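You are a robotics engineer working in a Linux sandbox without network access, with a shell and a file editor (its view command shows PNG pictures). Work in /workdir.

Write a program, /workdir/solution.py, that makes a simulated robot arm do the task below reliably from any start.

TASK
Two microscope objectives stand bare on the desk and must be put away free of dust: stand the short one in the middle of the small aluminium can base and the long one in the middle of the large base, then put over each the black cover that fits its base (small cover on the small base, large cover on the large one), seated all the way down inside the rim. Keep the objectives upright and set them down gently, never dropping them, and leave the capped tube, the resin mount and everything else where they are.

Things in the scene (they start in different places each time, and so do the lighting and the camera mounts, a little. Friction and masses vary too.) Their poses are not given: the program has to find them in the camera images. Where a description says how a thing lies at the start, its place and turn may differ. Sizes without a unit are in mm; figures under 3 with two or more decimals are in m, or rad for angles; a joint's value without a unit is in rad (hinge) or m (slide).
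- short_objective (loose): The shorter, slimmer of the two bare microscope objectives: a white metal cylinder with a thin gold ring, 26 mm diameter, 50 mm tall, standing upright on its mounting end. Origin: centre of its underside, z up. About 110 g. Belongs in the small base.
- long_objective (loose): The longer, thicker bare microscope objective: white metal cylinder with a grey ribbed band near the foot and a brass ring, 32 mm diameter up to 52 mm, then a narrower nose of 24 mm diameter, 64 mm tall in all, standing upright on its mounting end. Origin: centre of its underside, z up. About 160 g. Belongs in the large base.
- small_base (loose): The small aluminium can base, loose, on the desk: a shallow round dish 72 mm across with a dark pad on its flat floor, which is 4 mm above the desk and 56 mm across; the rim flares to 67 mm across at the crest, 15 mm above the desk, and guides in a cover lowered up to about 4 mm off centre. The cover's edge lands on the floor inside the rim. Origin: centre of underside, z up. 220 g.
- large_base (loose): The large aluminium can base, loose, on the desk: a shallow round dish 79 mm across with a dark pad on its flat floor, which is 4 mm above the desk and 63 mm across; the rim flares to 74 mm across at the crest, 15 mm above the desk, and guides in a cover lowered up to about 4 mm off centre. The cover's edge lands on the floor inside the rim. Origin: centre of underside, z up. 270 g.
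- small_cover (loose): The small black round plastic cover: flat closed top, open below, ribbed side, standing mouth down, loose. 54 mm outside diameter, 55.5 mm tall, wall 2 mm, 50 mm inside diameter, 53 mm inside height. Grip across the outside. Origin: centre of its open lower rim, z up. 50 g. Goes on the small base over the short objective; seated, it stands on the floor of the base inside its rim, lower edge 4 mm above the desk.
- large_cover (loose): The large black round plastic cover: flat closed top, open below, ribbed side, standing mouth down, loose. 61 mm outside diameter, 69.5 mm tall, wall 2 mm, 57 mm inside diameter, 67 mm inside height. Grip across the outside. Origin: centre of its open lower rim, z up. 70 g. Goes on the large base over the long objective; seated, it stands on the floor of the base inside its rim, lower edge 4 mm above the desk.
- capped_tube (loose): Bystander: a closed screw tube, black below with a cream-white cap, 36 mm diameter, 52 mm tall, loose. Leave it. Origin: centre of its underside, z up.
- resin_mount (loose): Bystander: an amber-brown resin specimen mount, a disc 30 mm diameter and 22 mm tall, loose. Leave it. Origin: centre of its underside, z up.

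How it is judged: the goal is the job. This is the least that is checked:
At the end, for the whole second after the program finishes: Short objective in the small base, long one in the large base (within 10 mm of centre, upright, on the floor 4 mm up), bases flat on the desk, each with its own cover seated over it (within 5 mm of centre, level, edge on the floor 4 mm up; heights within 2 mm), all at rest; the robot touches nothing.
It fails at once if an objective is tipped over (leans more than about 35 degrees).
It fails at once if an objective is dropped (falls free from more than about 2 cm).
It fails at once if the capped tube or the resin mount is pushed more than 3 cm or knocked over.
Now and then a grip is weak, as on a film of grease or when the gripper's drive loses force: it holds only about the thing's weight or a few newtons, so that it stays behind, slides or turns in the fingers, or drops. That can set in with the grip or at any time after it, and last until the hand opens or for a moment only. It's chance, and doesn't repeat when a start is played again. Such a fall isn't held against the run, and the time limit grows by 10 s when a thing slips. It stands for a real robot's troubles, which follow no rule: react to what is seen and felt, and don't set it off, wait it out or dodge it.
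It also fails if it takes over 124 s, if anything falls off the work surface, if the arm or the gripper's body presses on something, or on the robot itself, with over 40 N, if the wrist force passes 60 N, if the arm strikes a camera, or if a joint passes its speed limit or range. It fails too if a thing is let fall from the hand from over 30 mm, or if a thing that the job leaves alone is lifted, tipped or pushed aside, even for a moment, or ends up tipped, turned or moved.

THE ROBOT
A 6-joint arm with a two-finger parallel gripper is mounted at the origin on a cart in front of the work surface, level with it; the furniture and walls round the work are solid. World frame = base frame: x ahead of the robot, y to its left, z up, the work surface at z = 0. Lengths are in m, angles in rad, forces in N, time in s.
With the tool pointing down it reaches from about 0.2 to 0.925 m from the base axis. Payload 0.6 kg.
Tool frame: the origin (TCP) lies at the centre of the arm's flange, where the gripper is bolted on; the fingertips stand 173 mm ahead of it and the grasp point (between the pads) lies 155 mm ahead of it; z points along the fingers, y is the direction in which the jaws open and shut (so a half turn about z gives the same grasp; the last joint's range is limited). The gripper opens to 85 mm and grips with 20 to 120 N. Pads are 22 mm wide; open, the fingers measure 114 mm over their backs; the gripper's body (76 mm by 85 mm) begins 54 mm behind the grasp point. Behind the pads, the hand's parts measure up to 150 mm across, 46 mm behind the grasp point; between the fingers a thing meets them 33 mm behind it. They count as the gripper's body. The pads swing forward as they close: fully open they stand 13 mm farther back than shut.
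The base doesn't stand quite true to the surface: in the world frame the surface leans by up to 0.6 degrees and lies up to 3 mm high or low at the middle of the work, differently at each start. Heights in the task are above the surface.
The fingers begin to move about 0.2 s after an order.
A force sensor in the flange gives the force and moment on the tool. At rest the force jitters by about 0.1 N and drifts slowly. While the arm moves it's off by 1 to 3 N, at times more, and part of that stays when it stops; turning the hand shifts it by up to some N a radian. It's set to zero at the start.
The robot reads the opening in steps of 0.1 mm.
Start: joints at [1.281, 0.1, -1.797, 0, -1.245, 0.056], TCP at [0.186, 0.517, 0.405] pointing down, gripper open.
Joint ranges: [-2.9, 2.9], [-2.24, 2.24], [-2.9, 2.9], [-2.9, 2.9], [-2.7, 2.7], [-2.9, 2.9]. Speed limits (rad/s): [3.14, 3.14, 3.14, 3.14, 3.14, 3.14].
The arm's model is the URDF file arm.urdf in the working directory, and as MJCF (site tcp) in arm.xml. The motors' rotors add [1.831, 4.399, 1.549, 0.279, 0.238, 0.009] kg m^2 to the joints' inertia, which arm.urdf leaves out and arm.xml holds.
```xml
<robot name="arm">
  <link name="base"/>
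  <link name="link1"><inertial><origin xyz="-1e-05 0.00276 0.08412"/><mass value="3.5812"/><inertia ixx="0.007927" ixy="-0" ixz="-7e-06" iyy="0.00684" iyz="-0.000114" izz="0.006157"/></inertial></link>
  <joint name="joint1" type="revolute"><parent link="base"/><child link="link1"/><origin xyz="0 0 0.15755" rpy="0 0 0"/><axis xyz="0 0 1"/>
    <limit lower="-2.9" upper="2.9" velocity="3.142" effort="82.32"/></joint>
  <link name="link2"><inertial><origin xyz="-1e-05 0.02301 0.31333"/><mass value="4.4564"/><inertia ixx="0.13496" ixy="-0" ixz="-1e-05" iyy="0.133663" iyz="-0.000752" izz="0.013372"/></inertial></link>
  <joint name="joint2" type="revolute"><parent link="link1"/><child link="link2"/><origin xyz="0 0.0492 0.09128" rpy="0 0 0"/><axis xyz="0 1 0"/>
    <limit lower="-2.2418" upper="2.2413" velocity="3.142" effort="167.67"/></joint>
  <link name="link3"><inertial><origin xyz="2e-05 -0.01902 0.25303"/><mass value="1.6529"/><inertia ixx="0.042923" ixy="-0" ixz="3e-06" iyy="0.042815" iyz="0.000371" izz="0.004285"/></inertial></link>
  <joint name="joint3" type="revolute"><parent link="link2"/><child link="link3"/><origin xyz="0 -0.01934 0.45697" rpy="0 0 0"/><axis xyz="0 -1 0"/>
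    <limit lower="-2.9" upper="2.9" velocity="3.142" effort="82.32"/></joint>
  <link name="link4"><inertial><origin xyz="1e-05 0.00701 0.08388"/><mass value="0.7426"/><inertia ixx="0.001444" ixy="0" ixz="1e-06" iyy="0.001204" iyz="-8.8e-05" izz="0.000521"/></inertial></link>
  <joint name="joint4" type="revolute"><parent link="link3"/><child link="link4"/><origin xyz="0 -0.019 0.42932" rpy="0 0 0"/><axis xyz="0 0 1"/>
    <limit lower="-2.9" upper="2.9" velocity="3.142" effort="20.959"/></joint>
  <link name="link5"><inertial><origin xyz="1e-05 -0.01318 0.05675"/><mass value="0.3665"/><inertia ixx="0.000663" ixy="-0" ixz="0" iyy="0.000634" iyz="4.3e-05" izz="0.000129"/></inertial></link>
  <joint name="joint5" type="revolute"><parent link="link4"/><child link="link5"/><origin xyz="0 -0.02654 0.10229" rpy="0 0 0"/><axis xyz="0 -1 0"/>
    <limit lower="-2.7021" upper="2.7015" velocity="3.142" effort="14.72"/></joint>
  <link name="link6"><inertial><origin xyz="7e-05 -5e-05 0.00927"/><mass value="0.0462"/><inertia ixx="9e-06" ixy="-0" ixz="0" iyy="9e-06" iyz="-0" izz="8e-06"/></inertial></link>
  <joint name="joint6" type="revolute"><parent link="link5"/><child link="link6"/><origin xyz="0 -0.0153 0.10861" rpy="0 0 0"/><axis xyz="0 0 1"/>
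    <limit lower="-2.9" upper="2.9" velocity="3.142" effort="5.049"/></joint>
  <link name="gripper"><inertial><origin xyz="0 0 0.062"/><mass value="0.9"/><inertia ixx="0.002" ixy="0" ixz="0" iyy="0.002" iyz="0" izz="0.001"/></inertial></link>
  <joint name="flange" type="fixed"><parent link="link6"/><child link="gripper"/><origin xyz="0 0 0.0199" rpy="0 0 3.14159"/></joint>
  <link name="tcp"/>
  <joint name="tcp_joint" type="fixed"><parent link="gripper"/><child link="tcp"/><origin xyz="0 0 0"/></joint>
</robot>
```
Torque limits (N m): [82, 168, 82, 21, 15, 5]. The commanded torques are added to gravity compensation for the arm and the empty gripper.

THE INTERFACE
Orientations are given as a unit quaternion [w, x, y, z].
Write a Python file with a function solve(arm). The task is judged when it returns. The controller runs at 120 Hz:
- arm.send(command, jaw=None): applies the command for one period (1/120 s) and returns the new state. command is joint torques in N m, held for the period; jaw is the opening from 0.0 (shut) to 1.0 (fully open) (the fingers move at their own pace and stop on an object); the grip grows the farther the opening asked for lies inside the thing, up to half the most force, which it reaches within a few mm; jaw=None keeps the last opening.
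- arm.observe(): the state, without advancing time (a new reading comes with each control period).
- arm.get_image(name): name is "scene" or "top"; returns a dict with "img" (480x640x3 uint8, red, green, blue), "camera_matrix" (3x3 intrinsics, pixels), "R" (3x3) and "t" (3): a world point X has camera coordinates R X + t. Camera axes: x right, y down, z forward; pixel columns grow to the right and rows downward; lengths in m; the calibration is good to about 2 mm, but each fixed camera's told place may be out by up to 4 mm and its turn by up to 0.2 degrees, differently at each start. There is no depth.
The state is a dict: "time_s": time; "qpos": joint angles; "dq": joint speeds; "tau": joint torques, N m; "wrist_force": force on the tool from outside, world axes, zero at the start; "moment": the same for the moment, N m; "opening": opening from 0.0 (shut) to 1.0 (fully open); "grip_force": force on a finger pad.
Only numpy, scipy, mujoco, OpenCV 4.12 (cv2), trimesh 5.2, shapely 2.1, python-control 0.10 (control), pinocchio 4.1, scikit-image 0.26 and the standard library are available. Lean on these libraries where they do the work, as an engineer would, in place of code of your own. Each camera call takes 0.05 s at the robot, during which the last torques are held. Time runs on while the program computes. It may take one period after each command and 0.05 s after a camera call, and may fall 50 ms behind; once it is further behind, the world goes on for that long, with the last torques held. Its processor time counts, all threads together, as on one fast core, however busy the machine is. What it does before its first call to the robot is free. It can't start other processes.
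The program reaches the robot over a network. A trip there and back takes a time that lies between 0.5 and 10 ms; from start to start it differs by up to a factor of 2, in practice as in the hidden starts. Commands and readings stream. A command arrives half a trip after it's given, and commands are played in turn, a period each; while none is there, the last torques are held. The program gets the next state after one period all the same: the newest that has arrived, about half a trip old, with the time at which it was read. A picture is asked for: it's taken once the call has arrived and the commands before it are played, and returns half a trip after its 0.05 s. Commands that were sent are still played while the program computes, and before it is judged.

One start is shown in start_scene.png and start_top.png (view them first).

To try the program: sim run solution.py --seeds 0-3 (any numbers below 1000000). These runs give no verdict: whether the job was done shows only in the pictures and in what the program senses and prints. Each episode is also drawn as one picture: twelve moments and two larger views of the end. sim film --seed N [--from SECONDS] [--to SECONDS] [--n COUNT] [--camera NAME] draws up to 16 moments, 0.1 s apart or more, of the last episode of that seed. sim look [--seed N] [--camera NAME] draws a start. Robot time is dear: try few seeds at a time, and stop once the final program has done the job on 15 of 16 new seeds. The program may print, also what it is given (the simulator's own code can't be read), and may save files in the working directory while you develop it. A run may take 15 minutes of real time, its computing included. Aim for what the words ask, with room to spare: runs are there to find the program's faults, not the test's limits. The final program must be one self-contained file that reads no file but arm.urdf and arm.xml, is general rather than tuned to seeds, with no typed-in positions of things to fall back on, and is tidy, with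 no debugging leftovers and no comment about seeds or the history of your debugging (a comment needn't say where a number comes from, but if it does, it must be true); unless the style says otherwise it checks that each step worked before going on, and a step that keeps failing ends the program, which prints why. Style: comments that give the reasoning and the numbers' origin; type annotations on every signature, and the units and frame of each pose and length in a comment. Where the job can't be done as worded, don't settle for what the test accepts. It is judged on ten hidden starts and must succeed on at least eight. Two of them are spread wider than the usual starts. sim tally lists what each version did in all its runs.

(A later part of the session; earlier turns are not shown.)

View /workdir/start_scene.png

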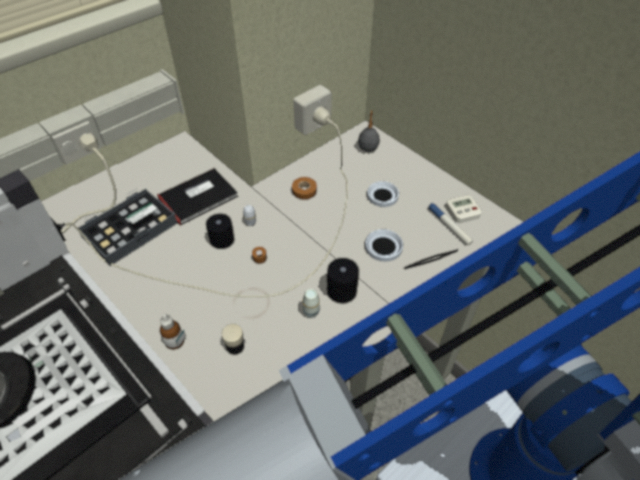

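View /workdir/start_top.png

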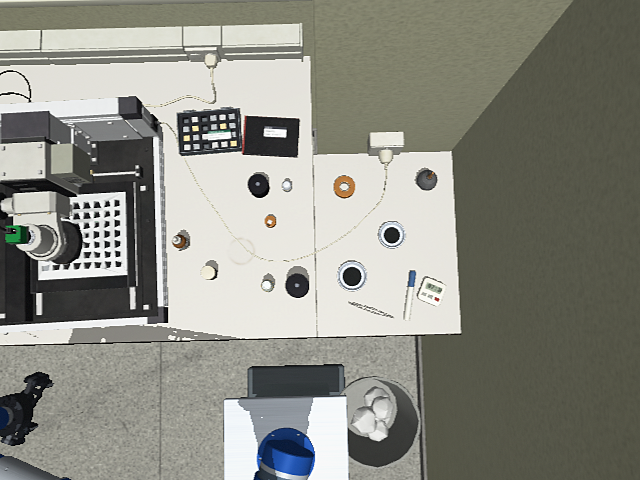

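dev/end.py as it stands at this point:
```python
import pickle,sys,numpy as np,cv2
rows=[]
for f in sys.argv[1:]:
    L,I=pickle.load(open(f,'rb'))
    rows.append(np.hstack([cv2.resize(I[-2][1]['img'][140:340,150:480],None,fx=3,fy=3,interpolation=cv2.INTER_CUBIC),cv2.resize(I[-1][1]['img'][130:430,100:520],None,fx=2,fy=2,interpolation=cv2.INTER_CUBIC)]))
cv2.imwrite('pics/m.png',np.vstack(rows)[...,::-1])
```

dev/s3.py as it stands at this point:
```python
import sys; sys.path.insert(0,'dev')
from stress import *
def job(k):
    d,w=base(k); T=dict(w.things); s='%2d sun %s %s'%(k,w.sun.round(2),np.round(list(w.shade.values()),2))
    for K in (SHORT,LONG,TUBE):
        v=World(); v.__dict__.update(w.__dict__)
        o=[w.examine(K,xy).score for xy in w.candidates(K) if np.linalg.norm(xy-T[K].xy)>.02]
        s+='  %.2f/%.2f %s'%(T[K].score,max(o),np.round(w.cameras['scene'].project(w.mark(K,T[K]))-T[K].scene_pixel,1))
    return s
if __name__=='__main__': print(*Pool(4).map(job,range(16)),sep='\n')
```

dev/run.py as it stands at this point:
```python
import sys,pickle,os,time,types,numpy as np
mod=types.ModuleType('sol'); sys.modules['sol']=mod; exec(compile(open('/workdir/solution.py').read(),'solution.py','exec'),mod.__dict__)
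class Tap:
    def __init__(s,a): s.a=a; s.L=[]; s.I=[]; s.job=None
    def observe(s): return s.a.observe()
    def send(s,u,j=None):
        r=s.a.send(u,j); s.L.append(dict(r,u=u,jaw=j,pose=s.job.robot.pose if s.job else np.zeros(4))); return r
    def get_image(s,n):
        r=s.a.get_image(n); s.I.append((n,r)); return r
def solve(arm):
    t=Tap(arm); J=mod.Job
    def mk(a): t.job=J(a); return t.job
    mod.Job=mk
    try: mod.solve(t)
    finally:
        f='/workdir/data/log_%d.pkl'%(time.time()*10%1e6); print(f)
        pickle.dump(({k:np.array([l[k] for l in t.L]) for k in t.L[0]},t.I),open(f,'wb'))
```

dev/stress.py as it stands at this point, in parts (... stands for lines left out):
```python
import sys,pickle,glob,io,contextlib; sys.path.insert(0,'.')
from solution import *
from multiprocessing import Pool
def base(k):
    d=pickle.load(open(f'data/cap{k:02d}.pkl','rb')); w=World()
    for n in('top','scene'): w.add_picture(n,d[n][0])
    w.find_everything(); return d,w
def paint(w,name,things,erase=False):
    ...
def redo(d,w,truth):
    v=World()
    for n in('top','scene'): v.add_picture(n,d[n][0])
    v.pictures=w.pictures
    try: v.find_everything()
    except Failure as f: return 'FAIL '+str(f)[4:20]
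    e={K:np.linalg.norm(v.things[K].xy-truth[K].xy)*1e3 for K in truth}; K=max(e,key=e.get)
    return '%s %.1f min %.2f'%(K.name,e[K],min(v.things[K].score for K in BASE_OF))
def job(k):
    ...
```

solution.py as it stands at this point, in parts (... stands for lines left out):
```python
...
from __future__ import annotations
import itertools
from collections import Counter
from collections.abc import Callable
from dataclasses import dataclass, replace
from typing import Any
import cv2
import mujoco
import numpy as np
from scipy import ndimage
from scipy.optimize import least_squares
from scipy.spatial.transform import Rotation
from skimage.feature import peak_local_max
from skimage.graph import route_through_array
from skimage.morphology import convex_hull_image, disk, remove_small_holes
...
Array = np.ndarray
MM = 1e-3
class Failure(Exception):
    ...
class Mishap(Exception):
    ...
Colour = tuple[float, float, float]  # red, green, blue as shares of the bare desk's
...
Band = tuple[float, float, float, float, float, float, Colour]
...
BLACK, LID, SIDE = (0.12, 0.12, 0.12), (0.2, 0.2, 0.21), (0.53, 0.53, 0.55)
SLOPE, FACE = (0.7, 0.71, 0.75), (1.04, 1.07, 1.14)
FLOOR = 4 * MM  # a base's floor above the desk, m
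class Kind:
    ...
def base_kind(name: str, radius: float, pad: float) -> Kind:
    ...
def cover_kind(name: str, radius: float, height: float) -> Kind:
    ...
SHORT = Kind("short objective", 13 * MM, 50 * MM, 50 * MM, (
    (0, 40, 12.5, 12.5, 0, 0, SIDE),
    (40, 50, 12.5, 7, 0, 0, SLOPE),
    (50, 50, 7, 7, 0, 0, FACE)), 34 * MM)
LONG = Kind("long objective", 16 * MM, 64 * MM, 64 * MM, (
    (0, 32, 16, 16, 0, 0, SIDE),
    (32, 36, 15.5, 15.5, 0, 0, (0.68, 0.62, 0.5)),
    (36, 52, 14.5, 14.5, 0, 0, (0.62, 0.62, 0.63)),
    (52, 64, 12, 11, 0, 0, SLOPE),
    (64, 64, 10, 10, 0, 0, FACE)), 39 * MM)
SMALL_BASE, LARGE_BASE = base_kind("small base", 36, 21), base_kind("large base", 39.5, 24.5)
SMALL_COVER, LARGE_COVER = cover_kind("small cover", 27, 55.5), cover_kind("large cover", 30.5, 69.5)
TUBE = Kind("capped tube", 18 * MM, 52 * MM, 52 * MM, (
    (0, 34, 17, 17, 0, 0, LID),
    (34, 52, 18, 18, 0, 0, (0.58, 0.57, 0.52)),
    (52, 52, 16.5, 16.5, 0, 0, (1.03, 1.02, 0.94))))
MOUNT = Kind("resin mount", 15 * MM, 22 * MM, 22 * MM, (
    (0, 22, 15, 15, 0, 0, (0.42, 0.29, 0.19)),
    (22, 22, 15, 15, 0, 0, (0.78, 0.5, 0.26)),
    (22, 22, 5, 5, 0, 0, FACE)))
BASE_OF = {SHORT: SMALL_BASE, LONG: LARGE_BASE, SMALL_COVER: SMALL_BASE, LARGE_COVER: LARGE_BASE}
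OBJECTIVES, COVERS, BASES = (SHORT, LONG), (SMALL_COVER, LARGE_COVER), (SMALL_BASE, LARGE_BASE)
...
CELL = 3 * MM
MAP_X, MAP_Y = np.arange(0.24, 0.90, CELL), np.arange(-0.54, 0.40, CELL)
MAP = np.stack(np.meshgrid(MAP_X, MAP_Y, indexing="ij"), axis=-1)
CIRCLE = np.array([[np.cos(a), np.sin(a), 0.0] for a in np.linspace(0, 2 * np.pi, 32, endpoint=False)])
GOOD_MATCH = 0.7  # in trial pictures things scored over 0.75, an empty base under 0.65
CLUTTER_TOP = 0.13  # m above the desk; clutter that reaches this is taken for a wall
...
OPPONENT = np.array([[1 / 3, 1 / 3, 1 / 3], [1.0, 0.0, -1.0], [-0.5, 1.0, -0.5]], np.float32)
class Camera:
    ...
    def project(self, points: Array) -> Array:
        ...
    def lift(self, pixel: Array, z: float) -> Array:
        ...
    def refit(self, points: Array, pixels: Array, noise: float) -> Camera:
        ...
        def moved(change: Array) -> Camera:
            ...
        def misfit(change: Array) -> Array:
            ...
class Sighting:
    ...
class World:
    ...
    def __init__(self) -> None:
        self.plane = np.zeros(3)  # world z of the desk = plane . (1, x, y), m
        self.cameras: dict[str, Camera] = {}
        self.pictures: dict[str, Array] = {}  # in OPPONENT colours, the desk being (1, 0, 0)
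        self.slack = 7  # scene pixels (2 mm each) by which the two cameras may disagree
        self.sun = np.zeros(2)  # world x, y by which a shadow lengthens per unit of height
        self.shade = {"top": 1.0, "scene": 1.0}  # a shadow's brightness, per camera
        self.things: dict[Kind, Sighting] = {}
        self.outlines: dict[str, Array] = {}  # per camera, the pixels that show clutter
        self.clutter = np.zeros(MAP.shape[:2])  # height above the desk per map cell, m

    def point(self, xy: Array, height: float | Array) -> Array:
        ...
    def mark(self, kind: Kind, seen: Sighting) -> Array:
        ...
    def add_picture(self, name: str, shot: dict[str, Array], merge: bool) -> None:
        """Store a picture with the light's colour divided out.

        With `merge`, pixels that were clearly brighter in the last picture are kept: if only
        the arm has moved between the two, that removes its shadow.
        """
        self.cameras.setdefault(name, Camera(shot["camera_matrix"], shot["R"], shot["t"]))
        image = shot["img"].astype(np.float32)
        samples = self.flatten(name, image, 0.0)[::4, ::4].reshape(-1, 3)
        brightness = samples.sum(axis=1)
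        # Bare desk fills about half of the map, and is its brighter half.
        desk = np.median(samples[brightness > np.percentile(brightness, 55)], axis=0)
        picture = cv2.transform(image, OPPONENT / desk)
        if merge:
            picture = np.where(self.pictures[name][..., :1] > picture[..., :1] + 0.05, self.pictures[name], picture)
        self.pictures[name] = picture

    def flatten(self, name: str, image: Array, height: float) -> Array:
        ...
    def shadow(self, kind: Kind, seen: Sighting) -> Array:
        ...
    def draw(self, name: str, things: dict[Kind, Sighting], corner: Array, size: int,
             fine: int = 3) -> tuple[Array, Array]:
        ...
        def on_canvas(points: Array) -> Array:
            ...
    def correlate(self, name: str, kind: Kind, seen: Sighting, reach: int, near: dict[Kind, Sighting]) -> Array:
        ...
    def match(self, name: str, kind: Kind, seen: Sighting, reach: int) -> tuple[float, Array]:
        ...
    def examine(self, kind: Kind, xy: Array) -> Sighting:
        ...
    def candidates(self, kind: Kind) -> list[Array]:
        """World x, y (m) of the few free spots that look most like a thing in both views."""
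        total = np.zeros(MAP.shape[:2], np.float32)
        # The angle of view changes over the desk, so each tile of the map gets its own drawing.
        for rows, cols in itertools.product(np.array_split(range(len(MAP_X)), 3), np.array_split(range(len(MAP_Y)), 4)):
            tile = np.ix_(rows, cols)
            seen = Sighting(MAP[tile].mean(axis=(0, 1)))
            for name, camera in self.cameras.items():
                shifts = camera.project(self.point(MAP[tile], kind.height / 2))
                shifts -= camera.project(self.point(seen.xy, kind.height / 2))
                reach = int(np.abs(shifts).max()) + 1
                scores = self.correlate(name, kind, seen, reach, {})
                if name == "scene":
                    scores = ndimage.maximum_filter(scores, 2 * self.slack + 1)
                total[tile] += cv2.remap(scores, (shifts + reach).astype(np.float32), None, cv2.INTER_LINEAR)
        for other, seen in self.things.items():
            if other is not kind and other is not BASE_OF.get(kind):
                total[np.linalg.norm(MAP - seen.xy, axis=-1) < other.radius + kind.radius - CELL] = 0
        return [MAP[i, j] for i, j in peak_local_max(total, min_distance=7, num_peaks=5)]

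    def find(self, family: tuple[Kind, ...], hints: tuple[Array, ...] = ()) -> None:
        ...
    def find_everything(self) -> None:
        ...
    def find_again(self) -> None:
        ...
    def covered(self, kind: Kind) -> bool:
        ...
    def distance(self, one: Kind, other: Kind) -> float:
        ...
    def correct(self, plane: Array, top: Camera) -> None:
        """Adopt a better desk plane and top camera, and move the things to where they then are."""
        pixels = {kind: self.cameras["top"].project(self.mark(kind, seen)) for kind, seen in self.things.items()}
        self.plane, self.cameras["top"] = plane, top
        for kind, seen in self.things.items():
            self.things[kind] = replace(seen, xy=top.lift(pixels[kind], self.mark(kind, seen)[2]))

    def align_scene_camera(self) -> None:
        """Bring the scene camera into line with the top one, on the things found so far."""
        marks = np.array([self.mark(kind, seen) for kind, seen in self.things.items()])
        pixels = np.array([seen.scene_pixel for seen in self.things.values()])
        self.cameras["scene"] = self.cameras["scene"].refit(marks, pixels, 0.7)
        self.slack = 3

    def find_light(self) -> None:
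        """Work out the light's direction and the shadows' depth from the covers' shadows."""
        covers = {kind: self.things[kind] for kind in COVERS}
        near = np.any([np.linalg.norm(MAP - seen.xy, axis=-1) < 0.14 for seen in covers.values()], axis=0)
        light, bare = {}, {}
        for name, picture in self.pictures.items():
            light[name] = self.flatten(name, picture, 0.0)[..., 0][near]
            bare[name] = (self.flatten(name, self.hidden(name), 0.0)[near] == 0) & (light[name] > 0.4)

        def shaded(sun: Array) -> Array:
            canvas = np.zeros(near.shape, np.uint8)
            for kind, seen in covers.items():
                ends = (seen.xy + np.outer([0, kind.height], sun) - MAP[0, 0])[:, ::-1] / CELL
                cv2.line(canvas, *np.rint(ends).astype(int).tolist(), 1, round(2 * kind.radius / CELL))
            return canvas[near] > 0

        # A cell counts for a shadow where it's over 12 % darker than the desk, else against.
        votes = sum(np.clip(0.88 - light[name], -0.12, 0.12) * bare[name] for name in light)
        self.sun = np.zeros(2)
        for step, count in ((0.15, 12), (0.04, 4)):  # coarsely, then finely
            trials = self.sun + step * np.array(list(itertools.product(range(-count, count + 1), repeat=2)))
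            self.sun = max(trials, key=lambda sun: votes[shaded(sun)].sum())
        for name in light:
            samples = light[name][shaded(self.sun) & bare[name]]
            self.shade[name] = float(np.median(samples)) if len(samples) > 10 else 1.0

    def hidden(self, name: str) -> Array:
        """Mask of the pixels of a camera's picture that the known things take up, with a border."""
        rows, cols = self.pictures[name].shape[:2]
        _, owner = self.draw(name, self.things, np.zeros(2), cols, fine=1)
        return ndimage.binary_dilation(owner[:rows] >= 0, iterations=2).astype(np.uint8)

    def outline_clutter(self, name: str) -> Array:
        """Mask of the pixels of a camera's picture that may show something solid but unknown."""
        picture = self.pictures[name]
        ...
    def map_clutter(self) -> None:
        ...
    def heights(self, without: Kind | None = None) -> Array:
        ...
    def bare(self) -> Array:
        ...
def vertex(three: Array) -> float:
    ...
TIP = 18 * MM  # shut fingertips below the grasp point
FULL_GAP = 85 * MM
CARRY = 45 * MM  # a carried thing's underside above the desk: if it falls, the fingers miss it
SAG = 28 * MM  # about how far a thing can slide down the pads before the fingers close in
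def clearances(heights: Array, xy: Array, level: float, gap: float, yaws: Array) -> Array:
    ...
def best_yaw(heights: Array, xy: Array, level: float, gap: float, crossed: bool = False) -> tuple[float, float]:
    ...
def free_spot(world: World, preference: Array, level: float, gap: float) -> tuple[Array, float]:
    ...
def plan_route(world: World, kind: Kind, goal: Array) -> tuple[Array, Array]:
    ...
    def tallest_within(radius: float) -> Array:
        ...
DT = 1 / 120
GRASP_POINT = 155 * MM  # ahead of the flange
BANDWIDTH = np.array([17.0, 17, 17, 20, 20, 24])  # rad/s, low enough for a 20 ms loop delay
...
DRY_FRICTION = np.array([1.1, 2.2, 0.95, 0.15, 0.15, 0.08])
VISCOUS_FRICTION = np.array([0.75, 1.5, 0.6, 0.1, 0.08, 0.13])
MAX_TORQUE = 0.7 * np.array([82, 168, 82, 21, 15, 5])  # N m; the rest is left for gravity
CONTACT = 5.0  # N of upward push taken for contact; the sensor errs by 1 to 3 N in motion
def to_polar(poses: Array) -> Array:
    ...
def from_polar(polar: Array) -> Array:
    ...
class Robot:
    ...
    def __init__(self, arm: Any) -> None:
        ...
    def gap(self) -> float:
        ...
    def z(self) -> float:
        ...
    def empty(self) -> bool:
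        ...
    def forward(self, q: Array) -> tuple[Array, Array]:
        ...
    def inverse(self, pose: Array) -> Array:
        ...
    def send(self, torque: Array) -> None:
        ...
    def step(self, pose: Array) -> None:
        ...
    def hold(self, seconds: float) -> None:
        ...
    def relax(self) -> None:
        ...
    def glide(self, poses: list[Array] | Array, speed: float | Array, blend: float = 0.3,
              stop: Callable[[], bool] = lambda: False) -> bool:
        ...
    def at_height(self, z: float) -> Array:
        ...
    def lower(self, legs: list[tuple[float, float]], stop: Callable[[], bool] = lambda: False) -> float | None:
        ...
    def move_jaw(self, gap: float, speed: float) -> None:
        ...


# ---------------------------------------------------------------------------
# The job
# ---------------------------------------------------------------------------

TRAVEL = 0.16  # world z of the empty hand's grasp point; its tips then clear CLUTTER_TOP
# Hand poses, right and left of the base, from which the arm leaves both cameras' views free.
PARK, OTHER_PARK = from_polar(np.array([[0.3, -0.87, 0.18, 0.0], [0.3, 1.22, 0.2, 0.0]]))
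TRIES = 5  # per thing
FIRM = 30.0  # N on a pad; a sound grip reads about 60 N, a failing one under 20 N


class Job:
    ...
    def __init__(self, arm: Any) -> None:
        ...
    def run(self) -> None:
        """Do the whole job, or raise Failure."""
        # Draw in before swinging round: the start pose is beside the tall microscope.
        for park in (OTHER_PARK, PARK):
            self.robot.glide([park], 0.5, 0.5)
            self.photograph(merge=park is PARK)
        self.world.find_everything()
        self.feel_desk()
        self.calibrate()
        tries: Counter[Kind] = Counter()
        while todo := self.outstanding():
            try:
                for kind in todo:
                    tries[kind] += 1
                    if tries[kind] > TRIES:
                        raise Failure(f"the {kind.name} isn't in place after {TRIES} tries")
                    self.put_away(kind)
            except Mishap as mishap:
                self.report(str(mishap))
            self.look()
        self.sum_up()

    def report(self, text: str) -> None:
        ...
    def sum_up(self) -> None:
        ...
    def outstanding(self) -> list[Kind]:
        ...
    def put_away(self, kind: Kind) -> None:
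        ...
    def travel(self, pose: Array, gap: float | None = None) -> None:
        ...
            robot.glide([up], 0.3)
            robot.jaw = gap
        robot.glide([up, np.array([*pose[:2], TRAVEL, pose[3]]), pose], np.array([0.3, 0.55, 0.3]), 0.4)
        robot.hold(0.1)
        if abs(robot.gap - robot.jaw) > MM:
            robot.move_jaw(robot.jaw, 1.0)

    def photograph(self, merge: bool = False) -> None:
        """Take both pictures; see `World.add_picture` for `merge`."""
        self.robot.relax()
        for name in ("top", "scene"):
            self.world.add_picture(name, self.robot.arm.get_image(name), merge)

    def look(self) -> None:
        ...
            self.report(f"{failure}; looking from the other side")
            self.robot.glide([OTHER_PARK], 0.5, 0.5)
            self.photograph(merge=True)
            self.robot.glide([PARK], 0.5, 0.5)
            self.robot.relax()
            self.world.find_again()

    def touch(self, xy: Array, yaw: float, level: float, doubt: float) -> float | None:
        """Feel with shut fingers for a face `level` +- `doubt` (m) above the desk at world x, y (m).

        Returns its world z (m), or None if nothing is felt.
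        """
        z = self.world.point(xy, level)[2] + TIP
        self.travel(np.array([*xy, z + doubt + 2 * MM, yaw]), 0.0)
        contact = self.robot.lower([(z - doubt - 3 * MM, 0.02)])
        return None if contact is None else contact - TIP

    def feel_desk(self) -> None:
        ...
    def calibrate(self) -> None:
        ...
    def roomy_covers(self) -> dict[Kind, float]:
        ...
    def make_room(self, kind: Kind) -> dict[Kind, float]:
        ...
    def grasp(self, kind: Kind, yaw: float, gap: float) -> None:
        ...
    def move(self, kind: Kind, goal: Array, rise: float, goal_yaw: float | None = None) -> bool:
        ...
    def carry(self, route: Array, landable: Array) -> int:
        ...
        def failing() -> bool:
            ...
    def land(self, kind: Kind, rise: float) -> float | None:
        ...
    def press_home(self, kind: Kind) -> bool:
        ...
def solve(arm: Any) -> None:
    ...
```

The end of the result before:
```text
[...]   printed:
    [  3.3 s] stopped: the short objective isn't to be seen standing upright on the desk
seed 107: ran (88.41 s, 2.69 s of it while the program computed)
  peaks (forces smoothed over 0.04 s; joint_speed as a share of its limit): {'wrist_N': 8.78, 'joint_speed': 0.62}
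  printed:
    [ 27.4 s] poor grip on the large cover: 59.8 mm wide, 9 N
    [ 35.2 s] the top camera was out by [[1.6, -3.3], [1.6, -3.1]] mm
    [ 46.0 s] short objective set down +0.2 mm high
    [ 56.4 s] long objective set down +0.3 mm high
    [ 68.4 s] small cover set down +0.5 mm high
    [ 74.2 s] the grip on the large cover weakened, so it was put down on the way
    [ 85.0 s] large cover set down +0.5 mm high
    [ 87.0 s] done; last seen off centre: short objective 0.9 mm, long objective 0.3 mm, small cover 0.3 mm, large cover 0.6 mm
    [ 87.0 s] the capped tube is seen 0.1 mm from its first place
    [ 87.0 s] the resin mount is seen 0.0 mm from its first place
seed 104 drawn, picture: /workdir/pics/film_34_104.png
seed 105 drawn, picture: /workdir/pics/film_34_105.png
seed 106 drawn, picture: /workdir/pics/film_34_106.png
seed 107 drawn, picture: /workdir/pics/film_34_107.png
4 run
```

```bash
cd /workdir; sim film --seed 105 --from 17 --to 25 --n 16; sim look --seed 106 --camera top; cat > dev/cap2.py <<'E'
exec(open('/workdir/dev/run.py').read())
def stop(s): raise mod.Failure('captured')
mod.Job.feel_desk=stop
E
sim run dev/cap2.py --seeds 106; ls -t pics | head -4
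```

```text
picture: /workdir/pics/part_0_105.png
picture: /workdir/pics/look_4.png
seed 106: ran (7.11 s, 2.44 s of it while the program computed)
  peaks (forces smoothed over 0.04 s; joint_speed as a share of its limit): {'wrist_N': 1.82, 'joint_speed': 0.51}
  printed:
    [  3.3 s] stopped: the short objective isn't to be seen standing upright on the desk
    /workdir/data/log_153184.pkl
seed 106 drawn, picture: /workdir/pics/film_35_106.png
1 run
film_35_106.png
look_4.png
part_0_105.png
film_34_107.png
```

```bash
cd /workdir; python dev/end.py data/log_153184.pkl; cat > dev/dbg.py <<'E'
import sys,pickle; sys.path.insert(0,'.')
from solution import *
L,I=pickle.load(open(sys.argv[1],'rb')); w=World()
for i,(n,r) in enumerate(I[:4]): w.add_picture(n,r,i>1)
try: w.find_everything()
except Failure as f: print(f)
print(w.sun,w.shade)
for k,s in w.things.items(): print(k.name,s.xy.round(3),round(s.score,2),(w.cameras['scene'].project(w.mark(k,s))-s.scene_pixel).round(1))
for k in (SHORT,LONG,TUBE):
    for xy in w.candidates(k):
        s=w.examine(k,xy); print(k.name,s.xy.round(3),round(s.score,2),[round(w.match(n,k,s,r)[0],2) for n,r in(('top',1),('scene',3),('scene',8))])
E
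python dev/dbg.py data/log_153184.pkl
```

View /workdir/pics/m.png

View /workdir/pics/part_0_105.png

```text
the short objective isn't to be seen standing upright on the desk
[0.71 1.96] {'top': 0.6708681583404541, 'scene': 0.6658207178115845}
small cover [ 0.464 -0.093] 0.91 [0.1 0. ]
large cover [ 0.45 -0.25] 0.91 [-0.  0.]
small base [0.435 0.133] 0.91 [ 0.1 -0.1]
large base [0.643 0.007] 0.92 [0.1 0.1]
resin mount [ 0.462 -0.17 ] 0.7 [ 0.5 -0.4]
short objective [ 0.714 -0.421] 0.7 [0.71, 0.69, 0.74]
short objective [ 0.452 -0.285] 0.28 [0.47, 0.0, 0.0]
short objective [ 0.877 -0.058] 0.66 [0.67, 0.69, 0.75]
short objective [ 0.811 -0.053] 0.67 [0.56, 0.76, 0.77]
short objective [0.428 0.112] 0.64 [0.52, 0.76, 0.84]
long objective [ 0.454 -0.301] 0.35 [0.01, 0.76, 0.84]
long objective [ 0.474 -0.129] 0.45 [0.14, 0.76, 0.79]
long objective [ 0.719 -0.419] 0.54 [0.67, 0.4, 0.58]
long objective [0.848 0.348] 0.51 [0.38, 0.65, 0.82]
long objective [ 0.353 -0.355] 0.55 [0.64, 0.45, 0.58]
capped tube [ 0.548 -0.326] 0.78 [0.65, 0.88, 0.88]
capped tube [ 0.448 -0.361] 0.63 [0.55, 0.71, 0.75]
capped tube [ 0.357 -0.364] 0.59 [0.69, 0.5, 0.66]
capped tube [ 0.475 -0.283] 0.37 [0.08, 0.67, 0.68]
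capped tube [ 0.444 -0.305] 0.2 [-0.11, 0.38, 0.77]
```

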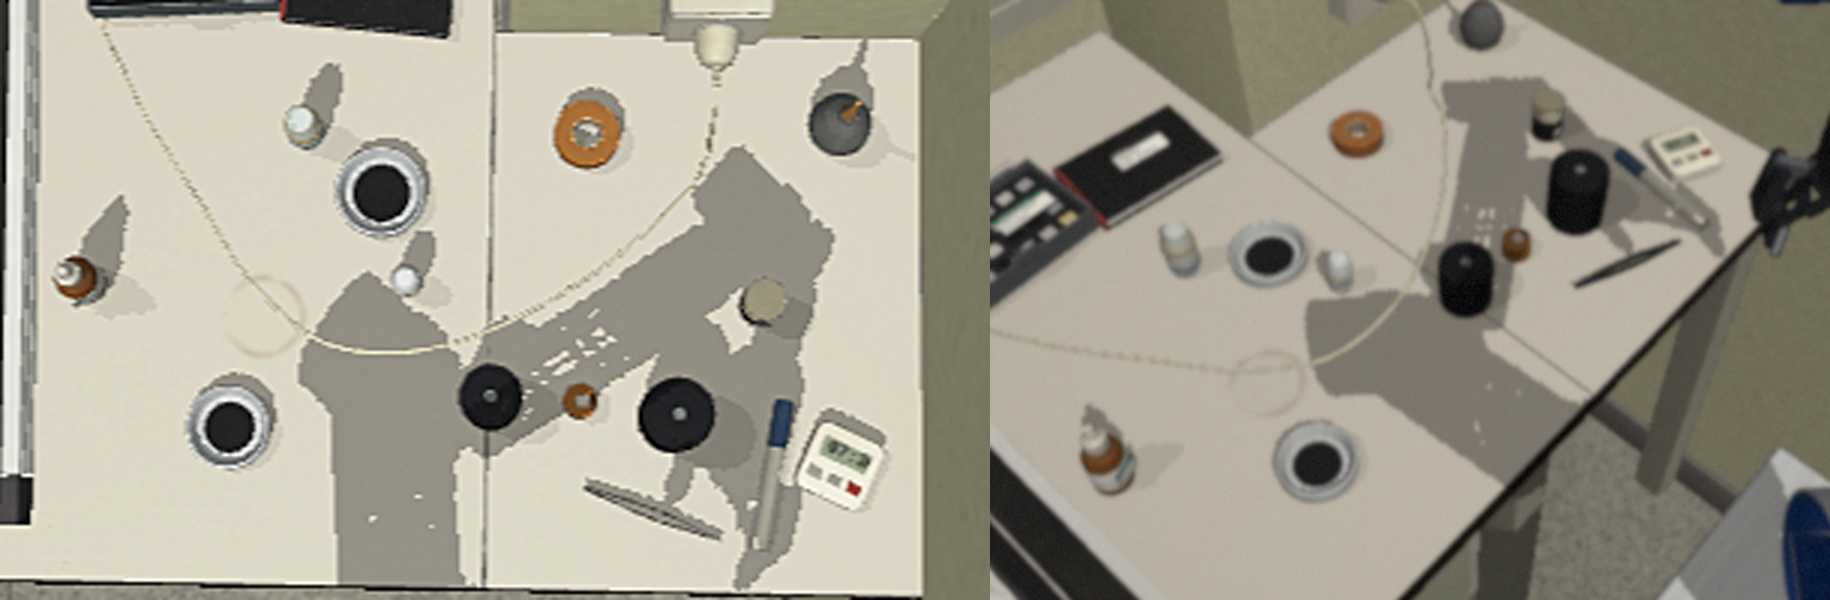

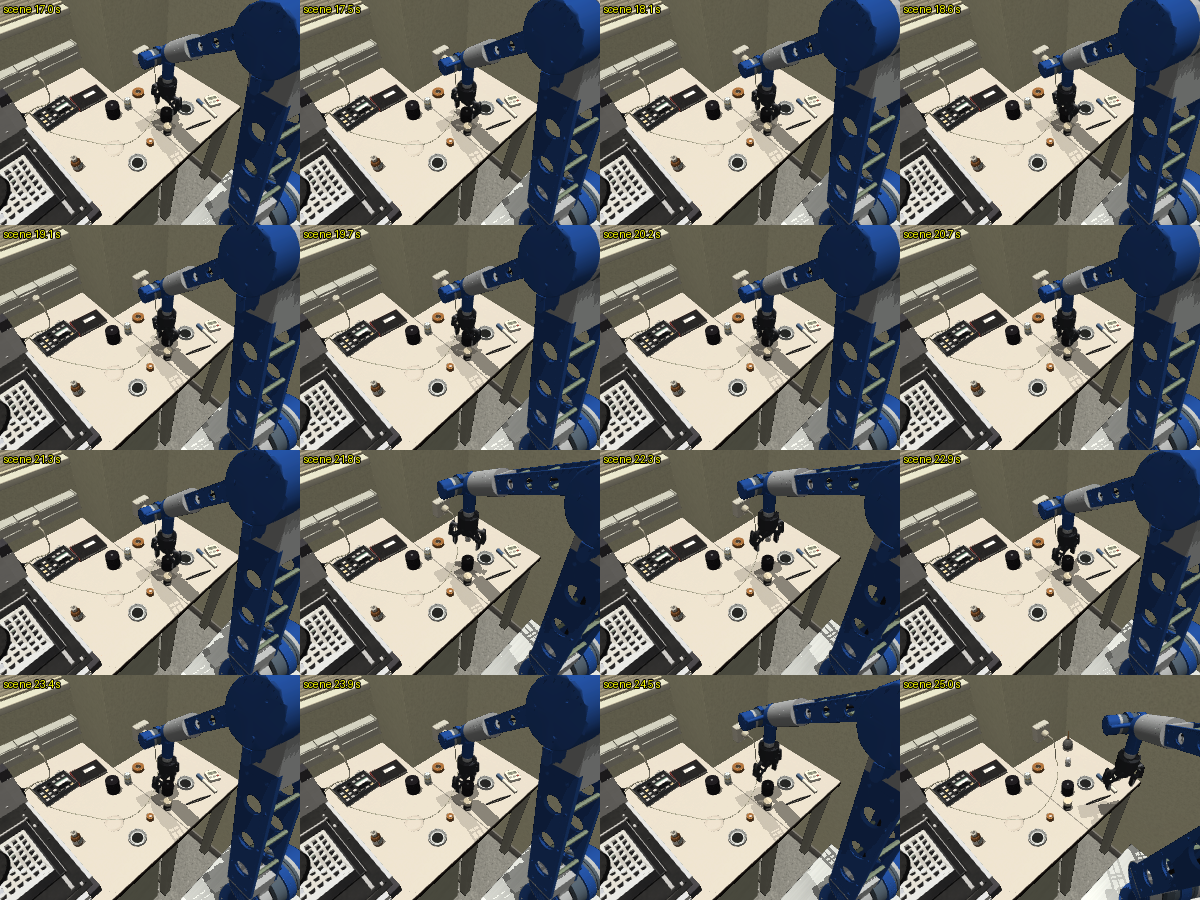

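```bash
cd /workdir; cat > dev/d2.py <<'E'
import sys,pickle; sys.path.insert(0,'.')
from solution import *
L,I=pickle.load(open('data/log_153184.pkl','rb')); w=World(); o=[]
for i,(n,r) in enumerate(I[:4]):
    w.add_picture(n,r,i>1); o.append(np.clip(w.flatten(n,w.pictures[n],0)@np.linalg.inv(OPPONENT).T*200,0,255).astype('u1')[::-1,::-1,::-1])
cv2.imwrite('pics/m.png',cv2.resize(np.vstack([np.hstack(o[:2]),np.hstack(o[2:])]),None,fx=2.6,fy=2.6,interpolation=cv2.INTER_CUBIC))
for f,pl,err in (('146901',[.0045,-.008,-.0006],[-2.4,5.7]),('146962',[-.0006,.0019,.0068],[3.9,1.3]),('146872',[-.0067,.0093,.003],[.7,-4.2]),('146924',[.0063,-.0057,-.0018],[-5.8,1.3])):
    L,I=pickle.load(open(f'data/log_{f}.pkl','rb')); w=World(); w.plane=np.array(pl)
    for n,r in I[:2]: w.add_picture(n,r,False)
    w.find(COVERS); w.find(BASES)
    d=np.mean([w.cameras['scene'].lift(s.scene_pixel,w.mark(k,s)[2])-s.xy for k,s in w.things.items()],0)*1e3
    print('top',err,'scene',(d+err).round(1),'mean',(d/2+err).round(1))
E
python dev/d2.py
```

View /workdir/pics/m.png

```text
top [-2.4, 5.7] scene [0.7 3.7] mean [-0.9  4.7]
top [3.9, 1.3] scene [-3.   5.5] mean [0.4 3.4]
top [0.7, -4.2] scene [ 2.7 -0.2] mean [ 1.7 -2.2]
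top [-5.8, 1.3] scene [-1.7  0.4] mean [-3.7  0.8]
```

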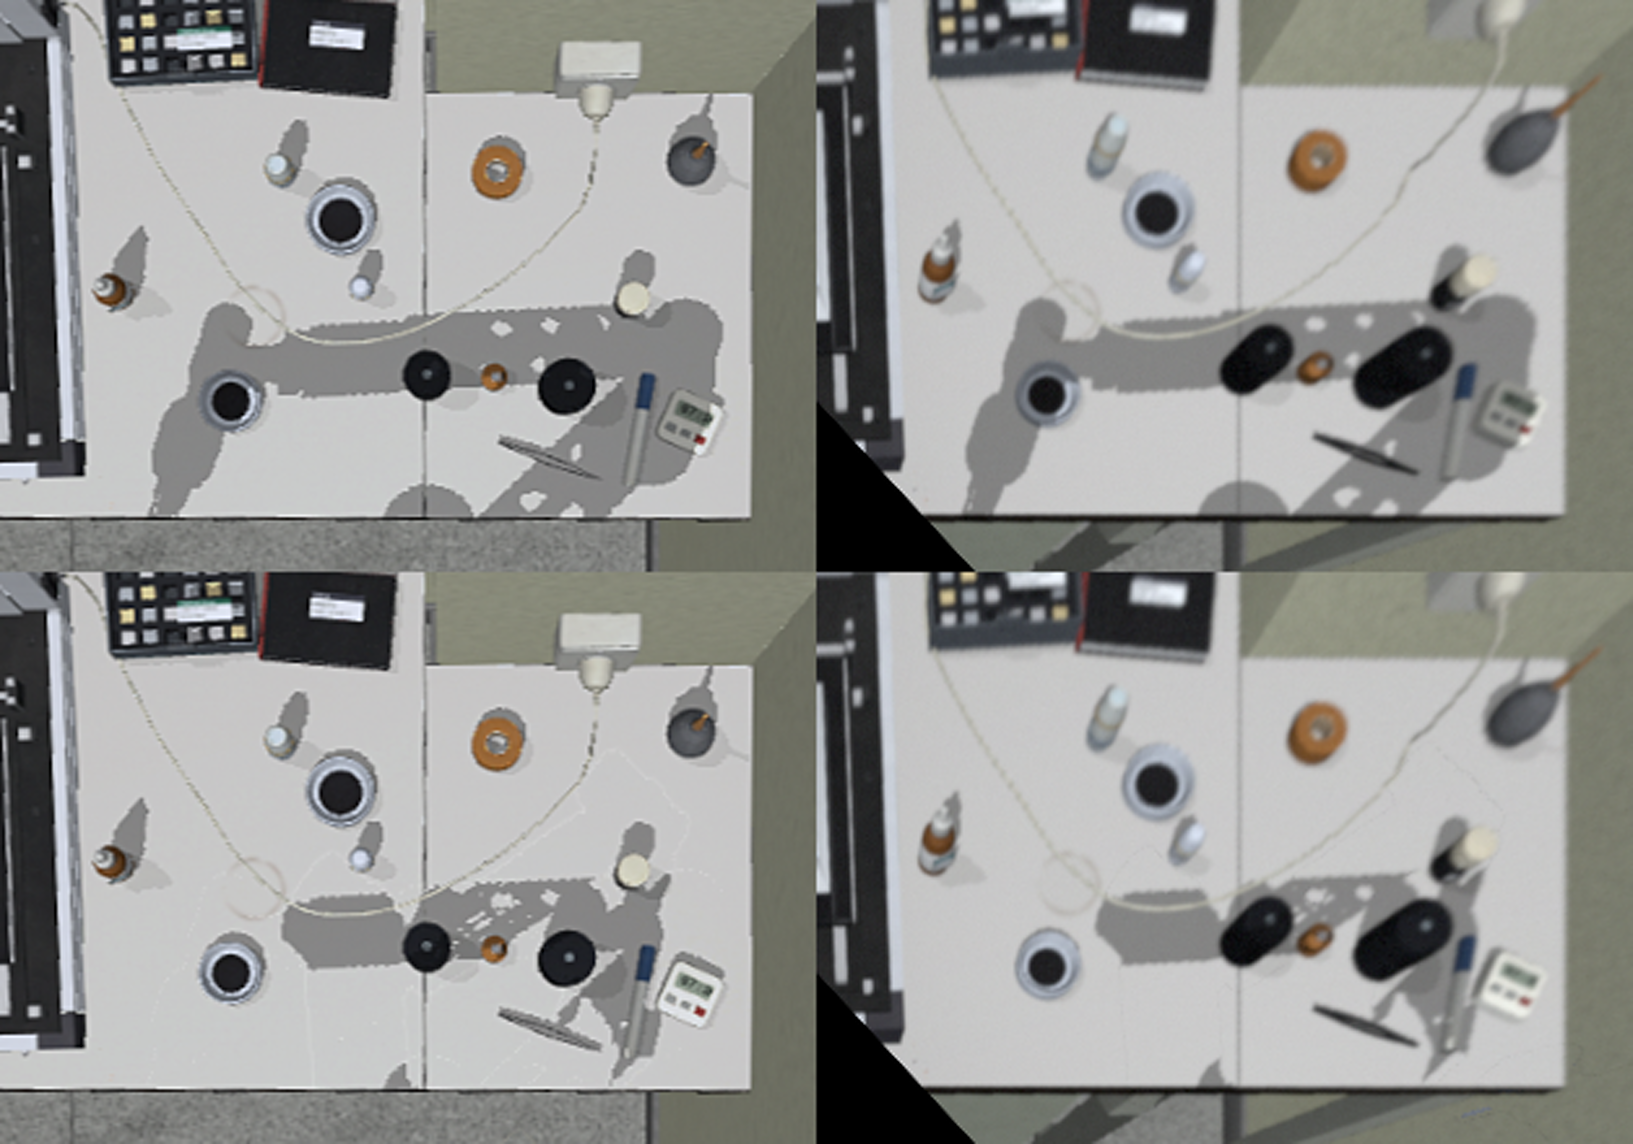

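```bash
cd /workdir; python - <<'E'
s=open('solution.py').read()
def rep(a,b):
    global s
    assert s.count(a)>=1,a
    s=s.replace(a,b)
def between(a,b,new):
    global s
    i=s.index(a); j=s.index(b,i) if b else len(s); s=s[:i]+new+s[j:]
between("    def find_light(","    def hidden(",'''    def find_light(self) -> None:
        """Work out the light's direction and the shadows' depth from the things found so far."""
        light, exposed = {}, {}
        for name, picture in self.pictures.items():
            light[name] = self.flatten(name, picture, 0.0)[..., 0]
            exposed[name] = (self.flatten(name, self.hidden(name), 0.0) == 0) & (light[name] > 0.4)

        def shaded(sun: Array, border: int) -> Array:
            """Mask of the map cells in the things' shadows, widened by `border` cells."""
            canvas = np.zeros(MAP.shape[:2], np.uint8)
            for kind, seen in self.things.items():
                ends = (seen.xy + np.outer([0, kind.height], sun) - MAP[0, 0])[:, ::-1] / CELL
                cv2.line(canvas, *np.rint(ends).astype(int).tolist(), 1, round(2 * kind.radius / CELL) + 2 * border)
            return canvas.view(bool)

        # A cell votes for a shadow where it's over 12 % darker than the desk, else against.
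        votes = sum(np.clip(0.88 - light[name], -0.12, 0.12) * exposed[name] for name in light)

        def support(sun: Array) -> float:
            """Dark just inside the outline and bright just outside; a larger shadow has no such edge."""
            return 2 * votes[shaded(sun, 0)].sum() - votes[shaded(sun, -3)].sum() - votes[shaded(sun, 3)].sum()

        for step, count in ((0.12, 12), (0.04, 3)):  # coarsely, then finely
            offsets = itertools.product(range(-count, count + 1), repeat=2)
            self.sun = max(self.sun + step * np.array(list(offsets)), key=support)
        for name in light:
            samples = light[name][shaded(self.sun, 0) & exposed[name]]
            self.shade[name] = float(np.median(samples)) if len(samples) > 10 else 1.0

''')
rep('''        if merge:
            picture = np.where(self.pictures[name][..., :1] > picture[..., :1] + 0.05, self.pictures[name], picture)
''','''        if merge:
            last = self.pictures[name]
            if name == "top":
                darker, brighter = np.sort([self.flatten(name, p, 0.0)[..., 0] for p in (last, picture)], axis=0)
                self.arm_shades_desk |= np.mean((brighter > 0.9) & (darker < brighter - 0.1)) > 0.01
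            picture = np.where(last[..., :1] > picture[..., :1] + 0.05, last, picture)
''')
rep('''        self.things: dict[Kind, Sighting] = {}
''','''        self.arm_shades_desk = False  # whether even the parked arm's shadow reaches the desk
        self.things: dict[Kind, Sighting] = {}
''')
rep('''        self.cameras: dict[str, Camera] = {}
''','''        self.told: dict[str, Camera] = {}  # the cameras as the robot describes them
        self.cameras: dict[str, Camera] = {}  # and as corrected since
''')
rep('''        self.cameras.setdefault(name, Camera(shot["camera_matrix"], shot["R"], shot["t"]))
''','''        if name not in self.told:
            self.told[name] = self.cameras[name] = Camera(shot["camera_matrix"], shot["R"], shot["t"])
''')
rep('''        return [MAP[i, j] for i, j in peak''','''        if kind in self.things:  # if it has slipped and still stands, it can't have gone far
            total[np.linalg.norm(MAP - self.things[kind].xy, axis=-1) > 0.08] = 0
        return [MAP[i, j] for i, j in peak''')
rep("num_peaks=5","num_peaks=6")
rep('''    def align_scene_camera(''','''    def average_cameras(self) -> None:
        """Move the top camera halfway to agreeing with the scene one: their errors are independent."""
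        sightings = [(self.mark(kind, self.things[kind]), self.things[kind].scene_pixel) for kind in (*COVERS, *BASES)]
        by_top = np.array([mark for mark, _ in sightings])
        by_scene = np.array([[*self.told["scene"].lift(pixel, mark[2]), mark[2]] for mark, pixel in sightings])
        top = self.cameras["top"]
        self.correct(self.plane, top.refit((by_top + by_scene) / 2, top.project(by_top), 0.5))

    def align_scene_camera(''')
rep('''        self.cameras["scene"] = self.cameras["scene"].refit(''','''        self.cameras["scene"] = self.told["scene"].refit(''')
rep('''        self.slack = 3
''','''        self.slack = 3
''')
rep('''        self.feel_desk()
''','''        self.feel_desk()
        self.world.average_cameras()
        self.world.align_scene_camera()
''')
between("# Hand poses, right and left","TRIES =",'''# Hand poses from which the arm leaves both cameras' views free, its shadow falling differently.
RIGHT, LEFT, HIGH = from_polar(np.array([[0.3, -0.87, 0.18, 0.0], [0.3, 1.22, 0.2, 0.0], [0.3, -0.87, 0.45, 0.0]]))
''')
between("        # Draw in before swinging round","        self.world.find_everything()",'''        # LEFT comes first to draw the hand in: the start pose is beside the tall microscope.
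        self.photograph([LEFT, RIGHT])
        if self.world.arm_shades_desk:
            self.photograph([HIGH], merge=True)
''')
between("    def photograph(","    def touch(",'''    def photograph(self, parks: list[Array], merge: bool = False) -> None:
        """Take both pictures from each hand pose and merge them, if `merge` with the last ones too."""
        for index, park in enumerate(parks):
            if not np.allclose(park, self.robot.pose):
                self.robot.glide([park], 0.5, 0.5)
            self.robot.relax()
            for name in ("top", "scene"):
                self.world.add_picture(name, self.robot.arm.get_image(name), merge or index > 0)

    def look(self) -> None:
        """Get out of the way and find the job's things again."""
        self.travel(RIGHT)
        self.photograph([RIGHT, LEFT, HIGH] if self.world.arm_shades_desk else [RIGHT])
        try:
            self.world.find_again()
        except Failure as failure:
            # It may still have been rocking after a fall, or have stood in a corner of the arm's shadow.
            self.report(f"{failure}; looking once more")
            self.photograph([LEFT, HIGH])
            self.world.find_again()

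''')
open('solution.py','w').write(s)
E
sed -i "s/add_picture(n,d\[n\]\[0\])/add_picture(n,d[n][0],False)/" dev/stress.py
export OMP_NUM_THREADS=1 OPENBLAS_NUM_THREADS=1; python dev/s3.py; python dev/dbg.py data/log_153184.pkl | head -10; sim run dev/run.py --seeds 106
```

```text
 0 sun [ 0.96 -1.32] [0.99 1.  ]  0.79/0.48 [ 0.8 -0.7]  0.79/0.42 [-0.7  0.3]  0.81/0.12 [-0.4  0.2]
 1 sun [-0.16  0.2 ] [0.57 0.75]  0.90/0.46 [-0.8  0.1]  0.92/0.30 [-0.4 -0.8]  0.89/0.42 [-0.3 -1.5]
 2 sun [-0.04 -0.56] [0.54 0.52]  0.87/0.45 [ 0.3 -1.6]  0.90/0.66 [-0.7 -0.1]  0.87/0.26 [ 0.5 -0.4]
 3 sun [ 0.92 -0.4 ] [1.01 1.  ]  0.90/0.44 [ 0.2 -1.4]  0.85/0.26 [-0.1  0.9]  0.91/0.56 [-0.3  0.6]
 4 sun [ 0.72 -0.84] [1. 1.]  0.85/0.30 [-0.1 -0.1]  0.88/0.27 [-0.2  0.3]  0.82/0.11 [-0.3  0.3]
 5 sun [ 1.   -1.28] [0.99 1.  ]  0.86/0.43 [-0.8  0.2]  0.88/0.23 [-0.6  0.8]  0.65/0.24 [-0.6  1. ]
 6 sun [-0.24  0.04] [0.83 0.79]  0.89/0.55 [-0.1 -0.2]  0.89/0.35 [-0.3  1.1]  0.86/0.36 [-0.2  0.5]
 7 sun [ 0.84 -0.96] [0.99 0.98]  0.92/0.42 [-0.  -0.4]  0.88/0.30 [-0.1  0.4]  0.87/0.38 [0.4 0. ]
 8 sun [ 0.76 -1.04] [1. 1.]  0.87/0.21 [ 0.2 -0.6]  0.89/0.43 [-0.2  0.1]  0.86/0.50 [-0.   0.2]
 9 sun [-0.32 -0.04] [0.65 0.72]  0.93/0.19 [-0.2 -0.3]  0.90/0.24 [-0.8  0.3]  0.91/0.44 [-0.5  0.7]
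10 sun [ 0.92 -1.24] [0.98 1.  ]  0.78/0.63 [ 0.3 -1.1]  0.82/0.35 [-0.1 -0.2]  0.78/0.29 [ 0.2 -0.1]
11 sun [-0.68 -0.64] [0.64 0.6 ]  0.89/0.47 [-0.9 -0.1]  0.83/0.70 [-1.2 -0.3]  0.94/0.34 [-0.6  0. ]
12 sun [ 0.96 -1.28] [1. 1.]  0.91/0.40 [-0.6 -1.1]  0.91/0.21 [-0.4  0.4]  0.84/0.38 [-0.2  0.3]
13 sun [-0.36 -0.04] [0.91 0.89]  0.86/0.23 [-0. -1.]  0.88/0.63 [0.  0.1]  0.91/0.08 [0.3 0.1]
14 sun [0.28 0.2 ] [0.53 0.67]  0.87/0.25 [ 0.6 -0.7]  0.88/0.28 [0.4 0.2]  0.94/0.38 [0.1 0.1]
15 sun [ 0.8  -1.04] [1. 1.]  0.84/0.42 [-0.4  0.4]  0.87/0.40 [-0.9  1.6]  0.83/0.35 [0.3 2.4]
[ 0.96 -0.32] {'top': 0.6677013635635376, 'scene': 0.6659876704216003}
small cover [ 0.464 -0.093] 0.91 [0.1 0. ]
large cover [ 0.45 -0.25] 0.91 [-0.  0.]
small base [0.435 0.133] 0.91 [ 0.1 -0.1]
large base [0.643 0.007] 0.92 [0.1 0.1]
resin mount [ 0.462 -0.17 ] 0.8 [ 0.2 -0.3]
short objective [ 0.563 -0.018] 0.84 [ 0.1 -0.1]
long objective [0.696 0.074] 0.8 [-0.1  1.5]
capped tube [ 0.549 -0.325] 0.86 [ 0.1 -0.1]
short objective [ 0.563 -0.018] 0.84 [0.84, 0.84, 0.84]
seed 106: ran (88.56 s, 2.81 s of it while the program computed)
  peaks (forces smoothed over 0.04 s; joint_speed as a share of its limit): {'wrist_N': 9.64, 'joint_speed': 0.62}
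  printed:
    [ 39.0 s] the top camera was out by [[0.6, -1.0], [0.2, -1.4]] mm
    [ 47.2 s] short objective set down +0.3 mm high
    [ 54.7 s] long objective set down +0.4 mm high
    [ 70.4 s] small cover set down +0.6 mm high
    [ 80.7 s] large cover set down +0.9 mm high
    [ 87.2 s] done; last seen off centre: short objective 0.5 mm, long objective 0.3 mm, small cover 0.3 mm, large cover 1.5 mm
    [ 87.2 s] the capped tube is seen 0.1 mm from its first place
    [ 87.2 s] the resin mount is seen 0.0 mm from its first place
    /workdir/data/log_155280.pkl
seed 106 drawn, picture: /workdir/pics/film_36_106.png
1 run
```

```bash
cd /workdir; python - <<'E'
s=open('solution.py').read()
a='''            """Dark just inside the outline and bright just outside; a larger shadow has no such edge."""
            return 2 * votes[shaded(sun, 0)].sum() - votes[shaded(sun, -3)].sum() - votes[shaded(sun, 3)].sum()
'''
b='''            """Votes just inside the outline, less darkness just outside: that's some larger shadow."""
            shadow = shaded(sun, 0)
            return votes[shadow & ~shaded(sun, -3)].sum() - votes[shaded(sun, 3) & ~shadow].clip(min=0).sum()
'''
assert a in s; open('solution.py','w').write(s.replace(a,b))
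E
export OMP_NUM_THREADS=1 OPENBLAS_NUM_THREADS=1; python dev/s3.py; python dev/dbg.py data/log_153184.pkl | head -9; python dev/stress.py | cut -d'|' -f1,3,4
```

```text
 0 sun [ 0.  -0.2] [0.49 0.67]  0.91/0.40 [-0.2  0.1]  0.90/0.40 [-0.6  0.4]  0.92/0.16 [-0.2  0.2]
 1 sun [-0.12  0.2 ] [0.57 0.71]  0.90/0.43 [-0.6  0.5]  0.91/0.31 [-0.4 -0.8]  0.89/0.44 [-0.2 -1.5]
 2 sun [-0.04 -0.52] [0.54 0.51]  0.87/0.45 [ 0.3 -1.6]  0.90/0.66 [-0.7 -0.1]  0.87/0.27 [ 0.5 -0.4]
 3 sun [ 0.   -0.08] [1. 1.]  0.90/0.44 [ 0.1 -1.4]  0.85/0.26 [-0.   0.9]  0.91/0.56 [-0.3  0.6]
 4 sun [-0.04 -0.08] [1. 1.]  0.85/0.30 [-0.1 -0.1]  0.88/0.27 [-0.2  0.3]  0.82/0.11 [-0.2  0.3]
 5 sun [0.08 0.16] [0.7  0.71]  0.89/0.36 [-1.1  0.7]  0.89/0.26 [-0.8  1. ]  0.82/0.25 [-0.6  0.8]
 6 sun [-0.2   0.04] [0.78 0.76]  0.90/0.56 [-0.1 -0.3]  0.89/0.35 [-0.3  1.1]  0.87/0.39 [-0.1  0.5]
 7 sun [-0.12  0.  ] [1. 1.]  0.92/0.42 [-0.  -0.4]  0.88/0.30 [-0.1  0.4]  0.87/0.38 [ 0.4 -0.1]
 8 sun [ 0.04 -0.12] [0.67 1.  ]  0.87/0.20 [ 0.1 -0.7]  0.90/0.46 [-0.5  0.1]  0.89/0.49 [-0.3  0.3]
 9 sun [-0.28 -0.04] [0.64 0.65]  0.93/0.19 [-0.2 -0.2]  0.90/0.28 [-0.8  0.4]  0.92/0.45 [-0.4  0.8]
10 sun [0.08 0.2 ] [0.95 0.72]  0.83/0.62 [ 0.1 -0.7]  0.85/0.32 [-0.2  0.1]  0.81/0.30 [0.  0.1]
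11 sun [-0.68 -0.6 ] [0.64 0.6 ]  0.88/0.47 [-1.  -0.1]  0.83/0.68 [-1.2 -0.2]  0.94/0.35 [-0.5 -0. ]
12 sun [0.   0.12] [1. 1.]  0.91/0.39 [-0.6 -1.1]  0.91/0.21 [-0.4  0.4]  0.84/0.38 [-0.2  0.3]
13 sun [0.08 0.08] [1.   0.84]  0.86/0.23 [-0.2 -1. ]  0.89/0.63 [-0.1  0.1]  0.90/0.09 [0.1 0. ]
14 sun [0.24 0.16] [0.52 0.6 ]  0.88/0.24 [ 0.6 -0.6]  0.88/0.29 [0.4 0.3]  0.94/0.39 [0.1 0.1]
15 sun [0.   0.24] [0.78 0.72]  0.88/0.27 [-0.4  0.6]  0.89/0.40 [-1.   1.9]  0.84/0.34 [0.1 2.9]
[ 0.84 -0.28] {'top': 0.6673078536987305, 'scene': 0.6614757776260376}
small cover [ 0.464 -0.093] 0.91 [0.1 0. ]
large cover [ 0.45 -0.25] 0.91 [-0.  0.]
small base [0.435 0.133] 0.91 [ 0.1 -0.1]
large base [0.643 0.007] 0.92 [0.1 0.1]
resin mount [ 0.462 -0.17 ] 0.8 [ 0.2 -0.2]
short objective [ 0.563 -0.018] 0.84 [ 0.  -0.1]
long objective [0.696 0.074] 0.83 [0.2 1.5]
capped tube [ 0.548 -0.325] 0.86 [ 0.1 -0. ]
0 | OCC short objective 3.5 min 0.75 | SHADE FAIL short objective 
1 | OCC short objective 1.3 min 0.81 | SHADE FAIL long objective i
2 | OCC FAIL short objective  | SHADE FAIL short objective 
3 | OCC large cover 0.3 min 0.85 | SHADE FAIL short objective 
4 | OCC large cover 0.4 min 0.80 | SHADE FAIL short objective 
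5 | OCC capped tube 1.5 min 0.87 | SHADE long objective 0.2 min 0.71
6 | OCC short objective 0.6 min 0.84 | SHADE small base 0.3 min 0.89
7 | SHADE small cover 0.7 min 0.86
8 | OCC capped tube 0.8 min 0.82 | SHADE FAIL short objective 
9 | OCC short objective 0.8 min 0.87 | SHADE long objective 188.1 min 0.73
10 | OCC large cover 0.6 min 0.79 | SHADE small base 0.3 min 0.78
11 | OCC capped tube 0.7 min 0.75 | SHADE short objective 0.8 min 0.75
12 | OCC large cover 0.4 min 0.87 | SHADE FAIL short objective 
13 | SHADE FAIL long objective i
14 | OCC FAIL short objective  | SHADE FAIL short objective 
15 | OCC large cover 0.5 min 0.83 | SHADE small cover 0.9 min 0.84
```

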